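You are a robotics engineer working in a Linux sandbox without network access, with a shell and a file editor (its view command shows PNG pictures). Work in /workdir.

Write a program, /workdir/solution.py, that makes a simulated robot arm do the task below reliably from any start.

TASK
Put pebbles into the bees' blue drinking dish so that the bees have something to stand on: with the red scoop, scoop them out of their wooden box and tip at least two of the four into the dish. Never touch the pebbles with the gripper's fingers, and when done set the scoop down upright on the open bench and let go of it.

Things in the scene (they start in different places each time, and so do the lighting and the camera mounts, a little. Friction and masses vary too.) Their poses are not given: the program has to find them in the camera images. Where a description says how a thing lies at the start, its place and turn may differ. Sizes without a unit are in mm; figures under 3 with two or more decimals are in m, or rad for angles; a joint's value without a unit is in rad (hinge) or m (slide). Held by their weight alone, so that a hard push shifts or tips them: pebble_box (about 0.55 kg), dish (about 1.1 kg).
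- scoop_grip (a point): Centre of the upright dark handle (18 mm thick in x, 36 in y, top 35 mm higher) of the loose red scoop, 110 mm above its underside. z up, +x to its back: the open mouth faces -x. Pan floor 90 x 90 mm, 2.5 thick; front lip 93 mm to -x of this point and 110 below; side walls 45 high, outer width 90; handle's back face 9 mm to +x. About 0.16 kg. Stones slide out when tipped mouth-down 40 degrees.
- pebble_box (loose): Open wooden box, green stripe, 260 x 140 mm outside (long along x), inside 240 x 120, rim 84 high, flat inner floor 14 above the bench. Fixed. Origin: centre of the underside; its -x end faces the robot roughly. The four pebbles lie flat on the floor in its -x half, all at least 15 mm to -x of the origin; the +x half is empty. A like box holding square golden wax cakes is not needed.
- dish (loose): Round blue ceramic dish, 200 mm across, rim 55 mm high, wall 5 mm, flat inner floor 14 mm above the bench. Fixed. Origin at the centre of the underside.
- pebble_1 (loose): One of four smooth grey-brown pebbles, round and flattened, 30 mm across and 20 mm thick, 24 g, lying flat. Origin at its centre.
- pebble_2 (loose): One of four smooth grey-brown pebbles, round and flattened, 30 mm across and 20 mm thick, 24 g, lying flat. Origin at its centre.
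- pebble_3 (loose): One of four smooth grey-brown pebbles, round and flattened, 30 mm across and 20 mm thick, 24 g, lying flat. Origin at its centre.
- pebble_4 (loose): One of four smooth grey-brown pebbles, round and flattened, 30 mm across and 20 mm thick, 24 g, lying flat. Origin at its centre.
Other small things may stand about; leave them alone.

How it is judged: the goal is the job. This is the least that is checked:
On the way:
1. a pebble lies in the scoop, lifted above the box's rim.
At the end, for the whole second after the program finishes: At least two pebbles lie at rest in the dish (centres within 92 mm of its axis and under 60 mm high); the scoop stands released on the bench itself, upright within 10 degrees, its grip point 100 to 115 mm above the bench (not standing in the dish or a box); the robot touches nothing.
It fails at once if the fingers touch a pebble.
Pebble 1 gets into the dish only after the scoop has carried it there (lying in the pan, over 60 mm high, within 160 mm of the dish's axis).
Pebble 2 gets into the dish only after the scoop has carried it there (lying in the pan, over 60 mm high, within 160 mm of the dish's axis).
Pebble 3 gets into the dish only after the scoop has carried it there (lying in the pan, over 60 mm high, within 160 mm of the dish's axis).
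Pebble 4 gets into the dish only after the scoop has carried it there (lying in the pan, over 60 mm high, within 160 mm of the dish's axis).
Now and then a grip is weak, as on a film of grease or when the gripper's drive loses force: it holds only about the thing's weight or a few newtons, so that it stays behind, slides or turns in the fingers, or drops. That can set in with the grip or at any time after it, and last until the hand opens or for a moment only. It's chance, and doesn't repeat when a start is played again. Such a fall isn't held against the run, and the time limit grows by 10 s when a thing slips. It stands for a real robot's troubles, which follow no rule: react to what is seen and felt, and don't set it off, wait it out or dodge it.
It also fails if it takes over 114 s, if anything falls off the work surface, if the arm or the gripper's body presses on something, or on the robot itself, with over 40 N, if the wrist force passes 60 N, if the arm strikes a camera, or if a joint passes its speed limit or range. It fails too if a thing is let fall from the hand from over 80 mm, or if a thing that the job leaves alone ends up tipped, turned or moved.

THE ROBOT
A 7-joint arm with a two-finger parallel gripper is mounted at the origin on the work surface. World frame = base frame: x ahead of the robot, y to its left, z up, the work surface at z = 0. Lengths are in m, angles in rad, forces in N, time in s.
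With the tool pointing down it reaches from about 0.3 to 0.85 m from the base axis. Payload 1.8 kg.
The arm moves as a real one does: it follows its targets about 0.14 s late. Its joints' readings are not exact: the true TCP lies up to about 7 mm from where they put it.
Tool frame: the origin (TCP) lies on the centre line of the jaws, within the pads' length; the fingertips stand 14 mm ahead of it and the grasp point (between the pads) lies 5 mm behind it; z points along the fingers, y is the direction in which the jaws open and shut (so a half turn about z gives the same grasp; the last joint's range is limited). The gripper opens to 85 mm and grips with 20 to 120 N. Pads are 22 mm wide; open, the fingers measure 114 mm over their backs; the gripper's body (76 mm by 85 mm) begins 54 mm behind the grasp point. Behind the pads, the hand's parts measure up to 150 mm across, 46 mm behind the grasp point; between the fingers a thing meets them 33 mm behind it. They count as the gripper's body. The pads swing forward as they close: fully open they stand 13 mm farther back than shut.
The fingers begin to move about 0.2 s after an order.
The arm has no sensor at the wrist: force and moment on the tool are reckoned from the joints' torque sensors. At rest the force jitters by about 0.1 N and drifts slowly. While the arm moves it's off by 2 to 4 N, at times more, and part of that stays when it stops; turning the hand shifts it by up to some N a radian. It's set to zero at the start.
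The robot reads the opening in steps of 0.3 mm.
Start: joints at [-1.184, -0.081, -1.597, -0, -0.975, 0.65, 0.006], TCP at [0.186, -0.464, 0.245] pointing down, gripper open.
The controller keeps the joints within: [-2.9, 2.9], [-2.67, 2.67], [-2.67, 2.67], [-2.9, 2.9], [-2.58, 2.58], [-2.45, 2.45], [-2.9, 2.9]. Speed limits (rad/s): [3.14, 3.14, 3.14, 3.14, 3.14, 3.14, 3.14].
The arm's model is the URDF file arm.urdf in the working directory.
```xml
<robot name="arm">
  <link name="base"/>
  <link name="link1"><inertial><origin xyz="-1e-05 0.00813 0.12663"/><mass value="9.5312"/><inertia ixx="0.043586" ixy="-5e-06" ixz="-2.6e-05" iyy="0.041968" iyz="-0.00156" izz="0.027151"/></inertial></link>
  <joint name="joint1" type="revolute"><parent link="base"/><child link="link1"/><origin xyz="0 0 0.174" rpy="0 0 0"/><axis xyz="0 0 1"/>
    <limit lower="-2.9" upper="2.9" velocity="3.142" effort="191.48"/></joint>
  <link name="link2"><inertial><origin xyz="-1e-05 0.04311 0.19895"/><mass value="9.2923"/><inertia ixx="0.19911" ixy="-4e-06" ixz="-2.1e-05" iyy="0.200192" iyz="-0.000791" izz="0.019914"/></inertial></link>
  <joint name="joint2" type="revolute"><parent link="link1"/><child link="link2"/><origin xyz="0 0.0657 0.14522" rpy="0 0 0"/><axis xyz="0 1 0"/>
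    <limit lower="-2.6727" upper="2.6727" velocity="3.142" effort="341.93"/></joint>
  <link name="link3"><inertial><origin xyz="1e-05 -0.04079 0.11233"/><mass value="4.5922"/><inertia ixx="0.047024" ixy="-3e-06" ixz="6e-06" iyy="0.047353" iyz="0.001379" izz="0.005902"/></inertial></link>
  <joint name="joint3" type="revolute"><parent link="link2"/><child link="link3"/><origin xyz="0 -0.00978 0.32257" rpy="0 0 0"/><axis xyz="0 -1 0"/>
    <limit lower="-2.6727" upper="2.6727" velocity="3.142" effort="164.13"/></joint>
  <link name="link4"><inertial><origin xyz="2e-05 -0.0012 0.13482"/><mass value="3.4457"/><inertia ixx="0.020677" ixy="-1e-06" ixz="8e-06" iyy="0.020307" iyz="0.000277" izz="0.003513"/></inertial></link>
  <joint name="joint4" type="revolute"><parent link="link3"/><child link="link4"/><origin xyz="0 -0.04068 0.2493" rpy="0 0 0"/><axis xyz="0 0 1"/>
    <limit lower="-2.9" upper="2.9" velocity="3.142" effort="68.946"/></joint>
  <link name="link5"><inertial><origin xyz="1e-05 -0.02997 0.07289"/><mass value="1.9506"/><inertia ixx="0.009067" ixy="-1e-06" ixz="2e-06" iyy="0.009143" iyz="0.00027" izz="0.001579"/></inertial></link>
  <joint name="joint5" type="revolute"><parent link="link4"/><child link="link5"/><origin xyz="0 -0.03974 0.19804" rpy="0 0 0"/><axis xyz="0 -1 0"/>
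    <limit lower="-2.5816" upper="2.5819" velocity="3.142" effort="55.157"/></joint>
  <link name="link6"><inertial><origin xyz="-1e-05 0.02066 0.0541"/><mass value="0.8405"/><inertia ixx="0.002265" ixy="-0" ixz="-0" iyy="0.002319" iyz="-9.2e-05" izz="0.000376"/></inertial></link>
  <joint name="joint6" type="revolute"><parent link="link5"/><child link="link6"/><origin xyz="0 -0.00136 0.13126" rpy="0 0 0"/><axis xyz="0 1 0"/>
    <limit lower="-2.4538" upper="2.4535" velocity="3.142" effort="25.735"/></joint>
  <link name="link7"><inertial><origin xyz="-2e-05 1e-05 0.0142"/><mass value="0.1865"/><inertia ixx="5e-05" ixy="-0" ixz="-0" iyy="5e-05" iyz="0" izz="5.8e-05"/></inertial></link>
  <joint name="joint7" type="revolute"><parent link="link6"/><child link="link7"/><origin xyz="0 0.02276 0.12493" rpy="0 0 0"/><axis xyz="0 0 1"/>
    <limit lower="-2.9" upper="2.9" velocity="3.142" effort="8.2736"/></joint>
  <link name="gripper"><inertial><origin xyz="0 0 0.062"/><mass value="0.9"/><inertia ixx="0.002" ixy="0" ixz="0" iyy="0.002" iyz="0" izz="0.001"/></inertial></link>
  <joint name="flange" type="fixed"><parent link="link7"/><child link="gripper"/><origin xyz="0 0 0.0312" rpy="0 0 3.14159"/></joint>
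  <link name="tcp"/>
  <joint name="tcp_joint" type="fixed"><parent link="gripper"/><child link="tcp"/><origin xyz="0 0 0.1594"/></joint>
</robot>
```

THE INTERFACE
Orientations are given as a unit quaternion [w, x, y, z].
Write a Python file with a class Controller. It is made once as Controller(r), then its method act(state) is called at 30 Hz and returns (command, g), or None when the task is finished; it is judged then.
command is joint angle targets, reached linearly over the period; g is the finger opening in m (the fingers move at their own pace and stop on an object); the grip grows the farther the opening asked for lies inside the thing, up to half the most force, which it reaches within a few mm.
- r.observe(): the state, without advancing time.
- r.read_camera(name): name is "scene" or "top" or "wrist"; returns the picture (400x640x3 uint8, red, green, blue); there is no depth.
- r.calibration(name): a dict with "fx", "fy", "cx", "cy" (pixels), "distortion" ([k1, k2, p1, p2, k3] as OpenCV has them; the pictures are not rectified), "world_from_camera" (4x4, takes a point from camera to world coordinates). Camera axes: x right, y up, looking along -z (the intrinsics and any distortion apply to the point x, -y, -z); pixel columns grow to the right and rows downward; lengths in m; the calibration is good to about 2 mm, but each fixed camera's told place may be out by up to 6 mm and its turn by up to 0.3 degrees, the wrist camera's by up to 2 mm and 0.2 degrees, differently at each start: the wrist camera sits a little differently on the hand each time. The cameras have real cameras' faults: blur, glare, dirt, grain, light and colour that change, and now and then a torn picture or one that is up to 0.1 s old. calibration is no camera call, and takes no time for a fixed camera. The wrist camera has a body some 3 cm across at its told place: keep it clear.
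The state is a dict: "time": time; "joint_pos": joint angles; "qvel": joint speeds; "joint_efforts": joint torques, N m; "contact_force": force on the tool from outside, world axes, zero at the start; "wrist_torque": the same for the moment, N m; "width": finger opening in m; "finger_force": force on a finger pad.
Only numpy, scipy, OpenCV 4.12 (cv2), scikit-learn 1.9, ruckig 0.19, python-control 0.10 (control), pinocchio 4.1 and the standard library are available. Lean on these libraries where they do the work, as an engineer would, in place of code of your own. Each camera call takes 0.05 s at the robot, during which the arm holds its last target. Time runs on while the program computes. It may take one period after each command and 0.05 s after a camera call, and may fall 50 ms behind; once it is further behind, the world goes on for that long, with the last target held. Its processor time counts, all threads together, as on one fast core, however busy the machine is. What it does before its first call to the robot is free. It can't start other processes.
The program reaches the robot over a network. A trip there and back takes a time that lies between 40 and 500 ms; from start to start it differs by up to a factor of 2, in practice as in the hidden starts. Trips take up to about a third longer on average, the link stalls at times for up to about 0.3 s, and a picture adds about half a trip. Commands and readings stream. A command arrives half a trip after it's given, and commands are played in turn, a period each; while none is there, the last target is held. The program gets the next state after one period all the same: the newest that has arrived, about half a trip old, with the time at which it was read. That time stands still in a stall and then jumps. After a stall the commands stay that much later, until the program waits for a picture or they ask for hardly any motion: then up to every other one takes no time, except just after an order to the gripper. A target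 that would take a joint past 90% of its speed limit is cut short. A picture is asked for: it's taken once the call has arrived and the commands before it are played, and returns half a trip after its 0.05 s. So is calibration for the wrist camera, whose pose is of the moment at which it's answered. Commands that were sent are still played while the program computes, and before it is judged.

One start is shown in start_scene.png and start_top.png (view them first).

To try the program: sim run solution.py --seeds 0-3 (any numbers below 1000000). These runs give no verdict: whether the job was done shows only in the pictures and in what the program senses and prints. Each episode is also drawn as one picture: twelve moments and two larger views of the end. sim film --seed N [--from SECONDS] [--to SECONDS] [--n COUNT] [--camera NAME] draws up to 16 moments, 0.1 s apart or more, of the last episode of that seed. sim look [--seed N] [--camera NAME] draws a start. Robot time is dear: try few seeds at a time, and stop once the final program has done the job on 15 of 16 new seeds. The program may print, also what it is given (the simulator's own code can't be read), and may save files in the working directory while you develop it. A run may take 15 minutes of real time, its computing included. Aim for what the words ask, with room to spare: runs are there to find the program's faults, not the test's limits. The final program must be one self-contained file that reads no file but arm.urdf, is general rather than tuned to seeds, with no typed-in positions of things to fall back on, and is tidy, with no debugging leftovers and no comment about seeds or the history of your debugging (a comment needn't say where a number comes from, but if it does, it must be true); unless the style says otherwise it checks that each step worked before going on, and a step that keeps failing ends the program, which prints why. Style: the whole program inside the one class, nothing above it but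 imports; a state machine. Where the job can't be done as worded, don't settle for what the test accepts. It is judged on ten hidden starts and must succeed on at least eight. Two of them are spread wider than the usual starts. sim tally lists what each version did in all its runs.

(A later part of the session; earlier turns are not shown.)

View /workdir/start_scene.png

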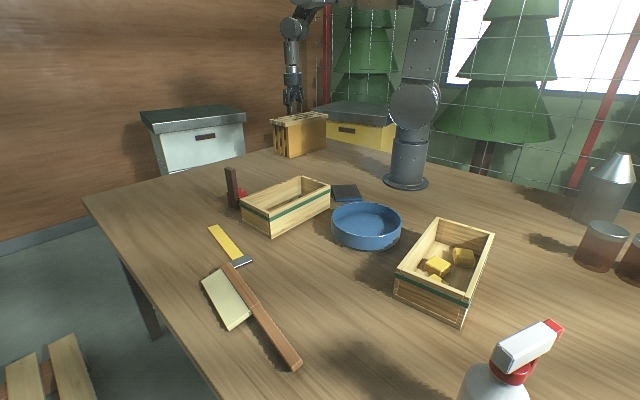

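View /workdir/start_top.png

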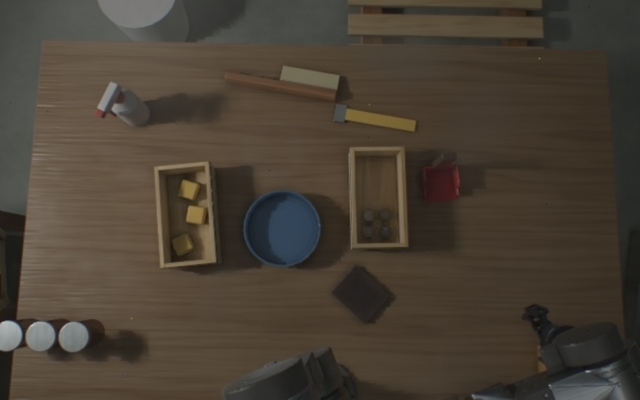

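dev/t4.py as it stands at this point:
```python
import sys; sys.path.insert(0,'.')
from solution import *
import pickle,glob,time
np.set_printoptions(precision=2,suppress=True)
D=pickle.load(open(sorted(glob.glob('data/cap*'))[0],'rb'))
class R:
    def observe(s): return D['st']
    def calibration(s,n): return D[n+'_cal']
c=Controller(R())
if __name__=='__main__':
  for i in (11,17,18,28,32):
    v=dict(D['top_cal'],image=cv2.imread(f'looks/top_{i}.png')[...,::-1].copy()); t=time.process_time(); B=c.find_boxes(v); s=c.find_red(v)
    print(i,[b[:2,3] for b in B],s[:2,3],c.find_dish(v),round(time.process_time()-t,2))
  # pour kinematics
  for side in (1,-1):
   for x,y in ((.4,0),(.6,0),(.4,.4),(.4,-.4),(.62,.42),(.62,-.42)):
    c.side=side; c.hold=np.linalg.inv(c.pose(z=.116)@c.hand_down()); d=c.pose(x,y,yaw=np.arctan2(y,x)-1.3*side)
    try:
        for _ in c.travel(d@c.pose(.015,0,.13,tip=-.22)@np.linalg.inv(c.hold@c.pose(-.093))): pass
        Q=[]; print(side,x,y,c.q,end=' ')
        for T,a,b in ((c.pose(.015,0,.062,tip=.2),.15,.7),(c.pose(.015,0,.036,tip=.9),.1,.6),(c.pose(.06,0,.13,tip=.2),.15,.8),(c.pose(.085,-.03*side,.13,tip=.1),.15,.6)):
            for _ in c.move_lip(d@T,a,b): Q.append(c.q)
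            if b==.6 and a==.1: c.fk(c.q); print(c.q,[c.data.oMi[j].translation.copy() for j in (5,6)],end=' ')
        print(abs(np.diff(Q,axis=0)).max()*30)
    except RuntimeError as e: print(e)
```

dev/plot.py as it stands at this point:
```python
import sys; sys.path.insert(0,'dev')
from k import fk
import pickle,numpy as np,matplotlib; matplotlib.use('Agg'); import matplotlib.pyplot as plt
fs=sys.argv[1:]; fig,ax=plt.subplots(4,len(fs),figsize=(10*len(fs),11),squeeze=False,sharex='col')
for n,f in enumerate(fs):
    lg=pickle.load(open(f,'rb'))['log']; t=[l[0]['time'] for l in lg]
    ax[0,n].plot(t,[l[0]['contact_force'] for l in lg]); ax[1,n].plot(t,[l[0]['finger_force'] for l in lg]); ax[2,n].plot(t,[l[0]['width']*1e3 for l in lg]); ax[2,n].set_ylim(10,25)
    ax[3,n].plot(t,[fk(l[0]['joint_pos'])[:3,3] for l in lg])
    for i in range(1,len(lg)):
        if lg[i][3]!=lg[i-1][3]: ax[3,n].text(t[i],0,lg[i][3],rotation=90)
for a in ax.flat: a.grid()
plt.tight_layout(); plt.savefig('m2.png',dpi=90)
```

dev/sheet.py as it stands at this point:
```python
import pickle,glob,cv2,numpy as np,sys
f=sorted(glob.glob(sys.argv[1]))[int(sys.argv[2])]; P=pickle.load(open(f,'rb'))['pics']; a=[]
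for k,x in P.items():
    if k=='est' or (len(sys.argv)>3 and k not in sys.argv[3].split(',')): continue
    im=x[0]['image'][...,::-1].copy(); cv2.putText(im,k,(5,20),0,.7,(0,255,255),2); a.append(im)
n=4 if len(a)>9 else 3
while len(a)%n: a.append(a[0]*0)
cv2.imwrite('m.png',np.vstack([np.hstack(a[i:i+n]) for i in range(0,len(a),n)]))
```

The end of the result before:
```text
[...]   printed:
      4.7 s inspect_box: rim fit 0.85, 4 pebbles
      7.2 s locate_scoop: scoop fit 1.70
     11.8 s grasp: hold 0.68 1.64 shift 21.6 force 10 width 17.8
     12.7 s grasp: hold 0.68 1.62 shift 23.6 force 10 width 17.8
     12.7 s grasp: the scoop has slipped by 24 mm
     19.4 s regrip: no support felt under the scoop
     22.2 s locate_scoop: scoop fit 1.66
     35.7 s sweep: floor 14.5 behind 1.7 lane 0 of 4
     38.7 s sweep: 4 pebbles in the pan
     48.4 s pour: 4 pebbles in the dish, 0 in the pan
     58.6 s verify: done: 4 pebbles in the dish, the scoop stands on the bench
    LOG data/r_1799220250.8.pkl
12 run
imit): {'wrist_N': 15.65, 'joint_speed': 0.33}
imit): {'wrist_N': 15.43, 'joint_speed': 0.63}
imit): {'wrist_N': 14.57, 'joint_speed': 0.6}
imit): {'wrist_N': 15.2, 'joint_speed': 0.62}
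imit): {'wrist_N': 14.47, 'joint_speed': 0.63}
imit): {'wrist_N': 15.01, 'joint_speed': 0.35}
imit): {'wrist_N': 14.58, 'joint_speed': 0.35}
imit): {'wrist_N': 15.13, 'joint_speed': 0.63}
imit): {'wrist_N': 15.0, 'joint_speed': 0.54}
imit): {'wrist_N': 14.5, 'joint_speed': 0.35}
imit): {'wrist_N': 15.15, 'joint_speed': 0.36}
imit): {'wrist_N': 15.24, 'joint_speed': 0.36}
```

```bash
cd /workdir; cat > dev/t5.py <<'E'
import sys; sys.path.insert(0,'.'); sys.path.insert(0,'dev')
from t4 import *
import matplotlib; matplotlib.use('Agg'); import matplotlib.pyplot as plt
fs=sorted(glob.glob('data/r_*'))[4:]; fig,ax=plt.subplots(4,3,figsize=(20,13)); ims=[]
for a,f in zip(ax.flat,fs):
    D=pickle.load(open(f,'rb')); lg=D['log']; i=[k for k,l in enumerate(lg) if l[3]=='sweep'][0]; lg=lg[i-75:i+70]; t=[l[0]['time'] for l in lg]
    k,(v,st,hold,o)=[(k,x) for k,x in D['pics'].items() if k.startswith('sweep')][0]; c.hold=hold
    a.plot(t,[l[0]['contact_force'][2] for l in lg],'g',t,[c.lip(l[0]['joint_pos'])[2,3]*1e3 for l in lg],'b',t,[c.lip(l[1])[2,3]*1e3 for l in lg],'c',t,[(l[0]['finger_force']-58)*5 for l in lg],'r'); a.set_ylim(-6,26); a.grid(); a.set_title(f)
    S=v['hand']@hold; im=v['image'].copy()
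    for p in c.find_pebbles(v,S@c.pose(-.052,0,.0125),.036,.032): cv2.circle(im,tuple(c.project(v,p).astype(int)),3,(0,255,0),-1)
    ims.append(cv2.resize(im[110:320,150:400,::-1],None,fx=2,fy=2))
plt.tight_layout(); plt.savefig('m2.png',dpi=90); cv2.imwrite('m.png',np.vstack([np.hstack(ims[i:i+4]) for i in (0,4,8)]))
E
python dev/t5.py
```

View /workdir/m2.png

View /workdir/m.png

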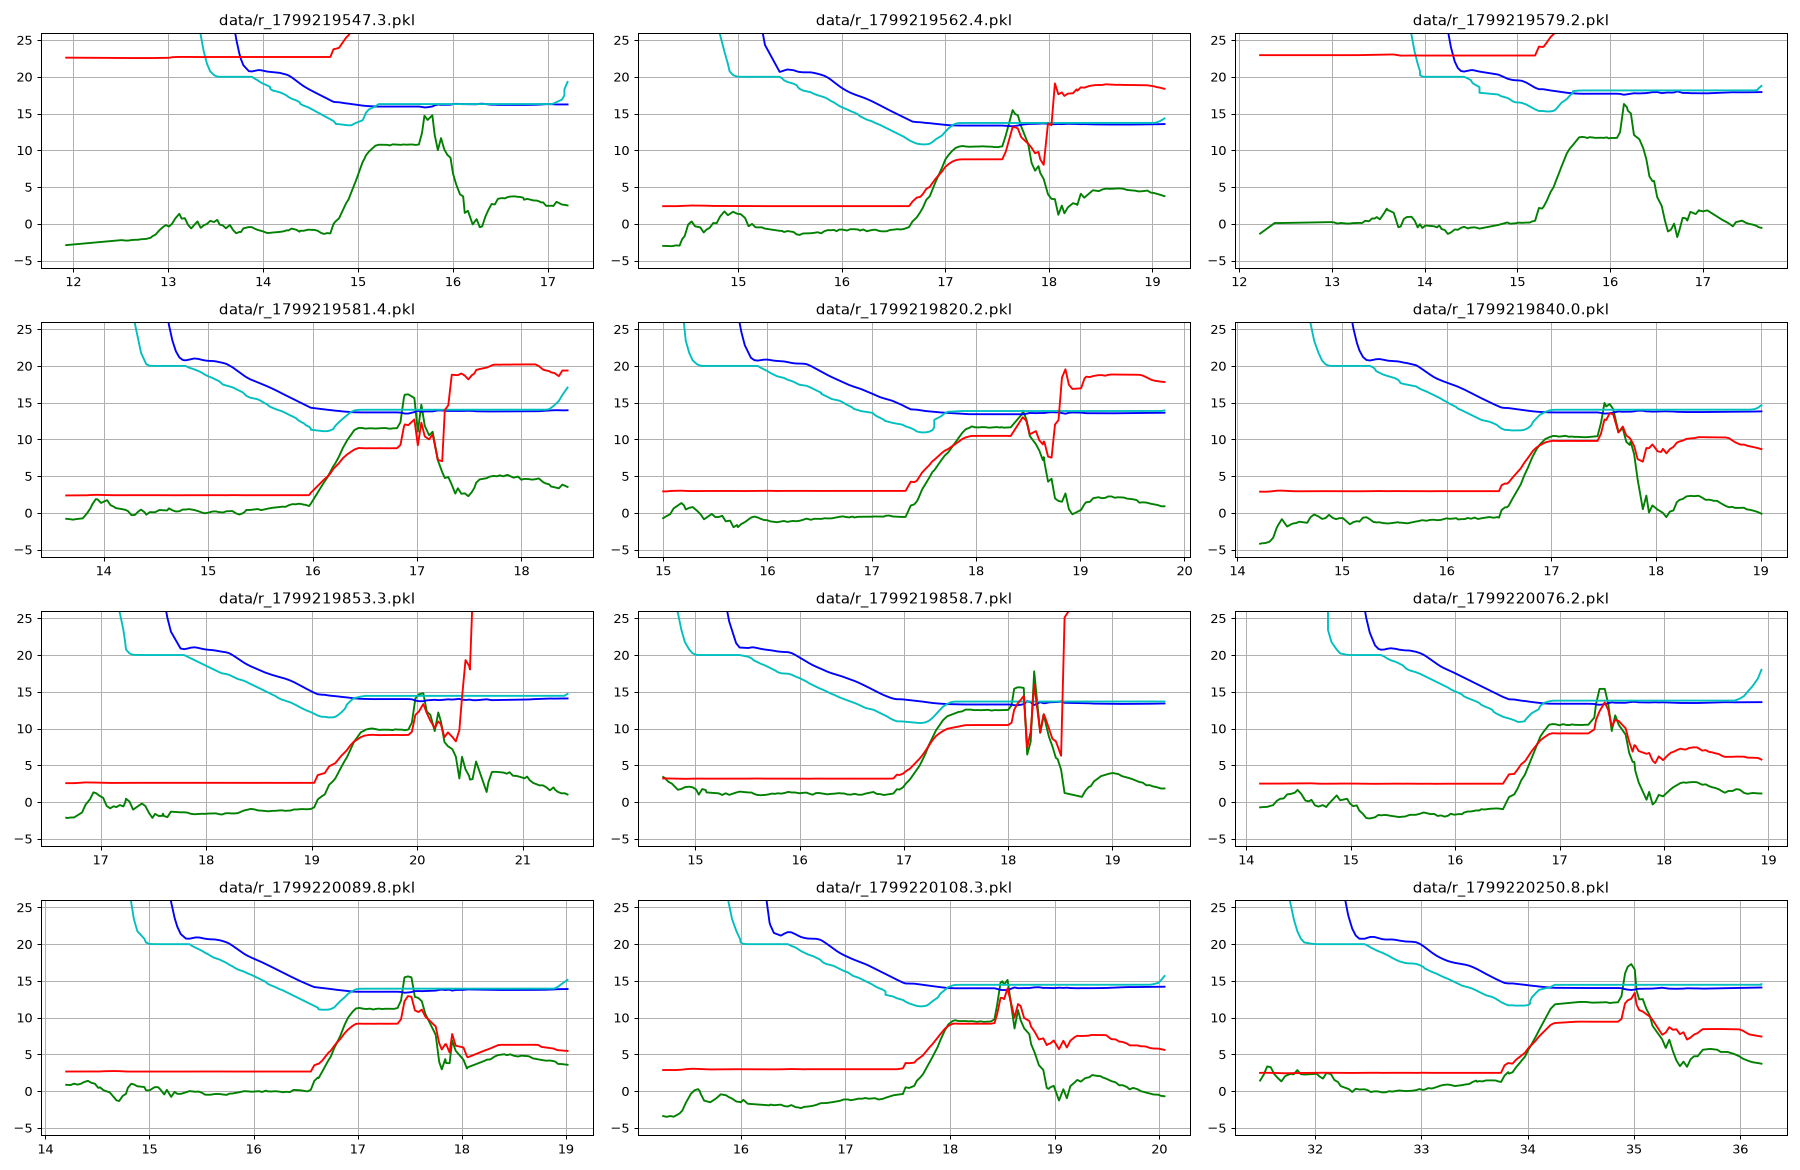

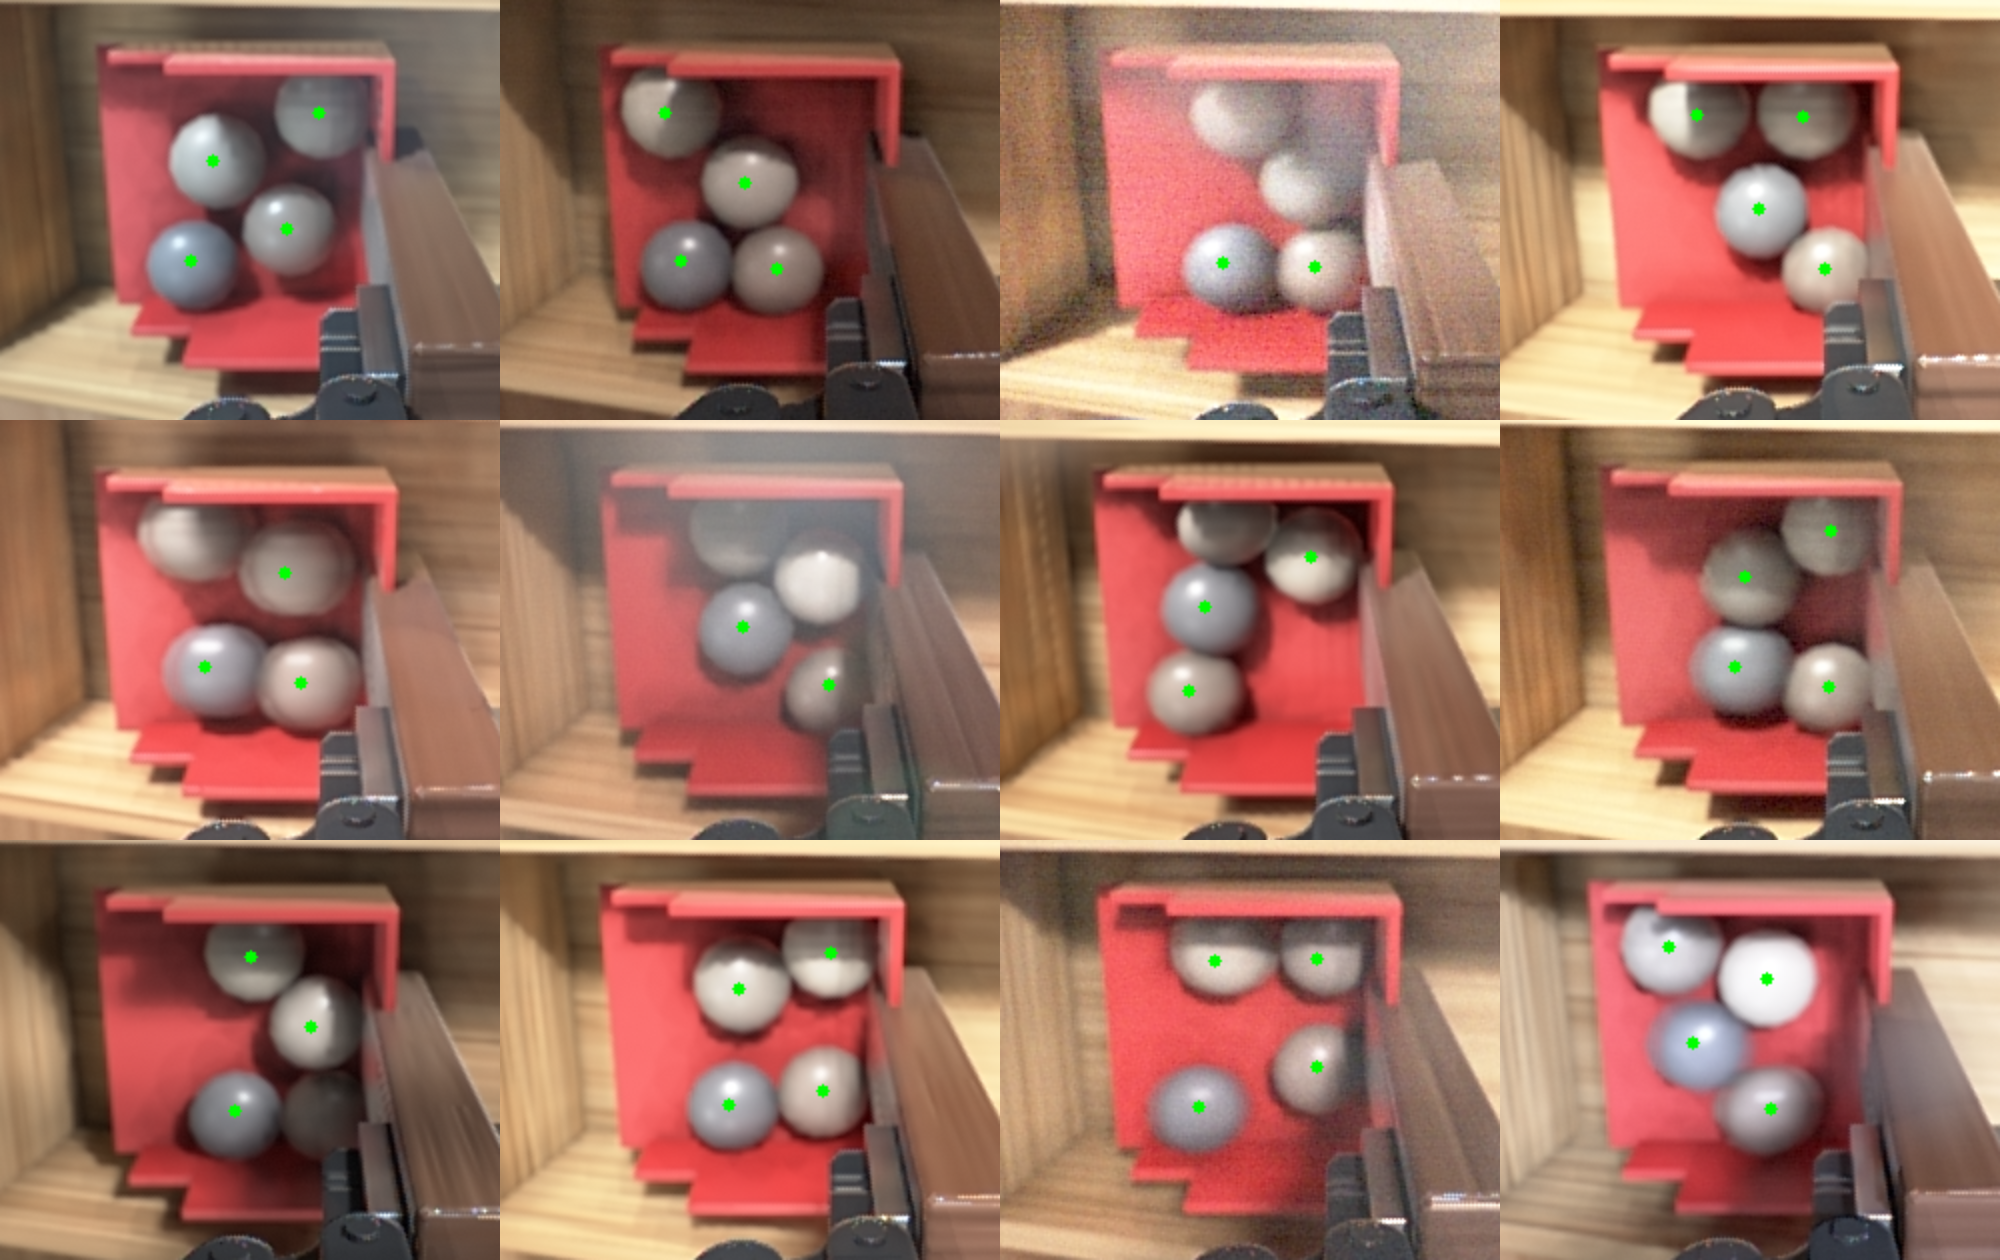

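```bash
cd /workdir; python dev/plot.py data/r_1799219579.2.pkl data/r_1799219547.3.pkl data/r_1799220250.8.pkl; cat > dev/t6.py <<'E'
import sys; sys.path.insert(0,'.'); sys.path.insert(0,'dev')
from t4 import *
peaks=[]; mm=cv2.minMaxLoc
def spy(a):
    r=mm(a); peaks.append(round(r[1],2)); return r
cv2.minMaxLoc=spy
def sc(*a):
    peaks.clear(); c.find_pebbles(*a,-1); return list(peaks)
for f in sorted(glob.glob('data/r_*')):
    D=pickle.load(open(f,'rb')); emp=[];full=[];dish=[];box=[];seen=0; bx=[]; de=[]
    for k,(v,st,hold,o) in D['pics'].items():
        if k.startswith(('inspect','enter')): box.append(sc(v,D['box']@c.pose(-.06,0,.024),.05,.048)); bx.append(sc(v,D['box']@c.pose(.06,0,.024),.05,.048)[0] if k[0]=='i' else 0)
        if hold is None: continue
        s=sc(v,v['hand']@hold@c.pose(-.052,0,.0125),.036,.032)
        if k.startswith('pour'): seen+=1
        if k.startswith('sweep') or (k.startswith('pour') and seen==1): full.append(s)
        else: emp.append(s[0])
        if k.startswith('pour') and seen>1: dish.append(sc(v,c.pose(*o['dish'],.024),.09,.09))
    print(f[-10:-4],'emptypan',max(emp),'emptybox',max(bx),'full',full,'dish',dish,'box',box)
E
python dev/t6.py;  python dev/sheet.py data/r_1799219579.2.pkl 0
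```

View /workdir/m2.png

View /workdir/m.png

```text
8881.6 emptypan 0.16 emptybox 0.08 full [[0.48, 0.41, 0.39, 0.35], [0.58, 0.56, 0.41, 0.41]] dish [[0.63, 0.63, 0.47, 0.44]] box [[0.46, 0.42, 0.41, 0.33], [0.45, 0.4, 0.38, 0.37]]
8901.2 emptypan 0.19 emptybox 0.16 full [[0.49, 0.36, 0.35, 0.16], [0.46, 0.46, 0.4, 0.12]] dish [[0.69, 0.63, 0.56, 0.48]] box [[0.48, 0.47, 0.46, 0.46], [0.41, 0.4, 0.28, 0.18]]
8914.2 emptypan 0.25 emptybox 0.22 full [[0.54, 0.52, 0.44, 0.41], [0.55, 0.45, 0.41, 0.39]] dish [[0.69, 0.68, 0.62, 0.58]] box [[0.49, 0.47, 0.43, 0.38], [0.48, 0.45, 0.38, 0.37]]
9002.7 emptypan 0.22 emptybox 0.14 full [[0.56, 0.49, 0.46, 0.44], [0.55, 0.5, 0.45, 0.38]] dish [[0.62, 0.62, 0.52, 0.45]] box [[0.51, 0.39, 0.38, 0.35], [0.47, 0.39, 0.36, 0.28]]
9547.3 emptypan 0.15 emptybox 0.16 full [[0.55, 0.5, 0.47, 0.41], [0.5, 0.48, 0.41, 0.37]] dish [[0.65, 0.65, 0.5, 0.41]] box [[0.47, 0.44, 0.38, 0.18], [0.52, 0.47, 0.43, 0.37]]
9562.4 emptypan 0.15 emptybox 0.13 full [[0.56, 0.55, 0.5, 0.46], [0.59, 0.54, 0.46, 0.41]] dish [[0.69, 0.56, 0.52, 0.5]] box [[0.55, 0.54, 0.5, 0.46], [0.5, 0.49, 0.49, 0.44]]
9579.2 emptypan 0.33 emptybox 0.13 full [[0.43, 0.42, 0.3, 0.24], [0.38, 0.31, 0.3, 0.21]] dish [[0.63, 0.51, 0.48, 0.32]] box [[0.41, 0.34, 0.29, 0.18], [0.38, 0.31, 0.29, 0.25]]
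9581.4 emptypan 0.23 emptybox 0.19 full [[0.56, 0.52, 0.43, 0.41], [0.43, 0.42, 0.38, 0.35]] dish [[0.72, 0.62, 0.61, 0.6]] box [[0.56, 0.49, 0.46, 0.44], [0.55, 0.46, 0.41, 0.4]]
9820.2 emptypan 0.15 emptybox 0.09 full [[0.46, 0.44, 0.4, 0.26], [0.56, 0.47, 0.46, 0.37]] dish [[0.69, 0.69, 0.59, 0.53]] box [[0.47, 0.39, 0.38, 0.29], [0.43, 0.37, 0.36, 0.34]]
9840.0 emptypan 0.18 emptybox 0.24 full [[0.51, 0.35, 0.3, 0.19], [0.45, 0.39, 0.36, 0.35]] dish [[0.69, 0.68, 0.54, 0.5]] box [[0.48, 0.48, 0.46, 0.41], [0.48, 0.45, 0.43, 0.41]]
9853.3 emptypan 0.15 emptybox 0.2 full [[0.46, 0.45, 0.42, 0.13], [0.56, 0.41, 0.36, 0.14]] dish [[0.66, 0.63, 0.53, 0.46]] box [[0.5, 0.44, 0.43, 0.41], [0.42, 0.4, 0.37, 0.26]]
9858.7 emptypan 0.29 emptybox 0.24 full [[0.49, 0.46, 0.42, 0.4], [0.52, 0.5, 0.49, 0.4]] dish [[0.67, 0.66, 0.64, 0.53]] box [[0.55, 0.45, 0.43, 0.43], [0.55, 0.41, 0.4, 0.36]]
0076.2 emptypan 0.18 emptybox 0.06 full [[0.52, 0.46, 0.39, 0.11], [0.49, 0.43, 0.4, 0.24]] dish [[0.71, 0.66, 0.6, 0.58]] box [[0.63, 0.62, 0.51, 0.42], [0.55, 0.52, 0.46, 0.42]]
0089.8 emptypan 0.25 emptybox 0.2 full [[0.51, 0.5, 0.48, 0.43], [0.5, 0.49, 0.42, 0.42]] dish [[0.77, 0.62, 0.58, 0.51]] box [[0.6, 0.5, 0.43, 0.41], [0.6, 0.46, 0.45, 0.41]]
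0108.3 emptypan 0.22 emptybox 0.23 full [[0.48, 0.43, 0.4, 0.39], [0.53, 0.45, 0.41, 0.36]] dish [[0.66, 0.61, 0.47, 0.39]] box [[0.54, 0.53, 0.44, 0.37], [0.54, 0.52, 0.44, 0.33]]
0250.8 emptypan 0.22 emptybox 0.18 full [[0.6, 0.39, 0.39, 0.38], [0.52, 0.45, 0.44, 0.37]] dish [[0.64, 0.63, 0.57, 0.37]] box [[0.64, 0.56, 0.45, 0.41], [0.62, 0.49, 0.43, 0.32]]
```

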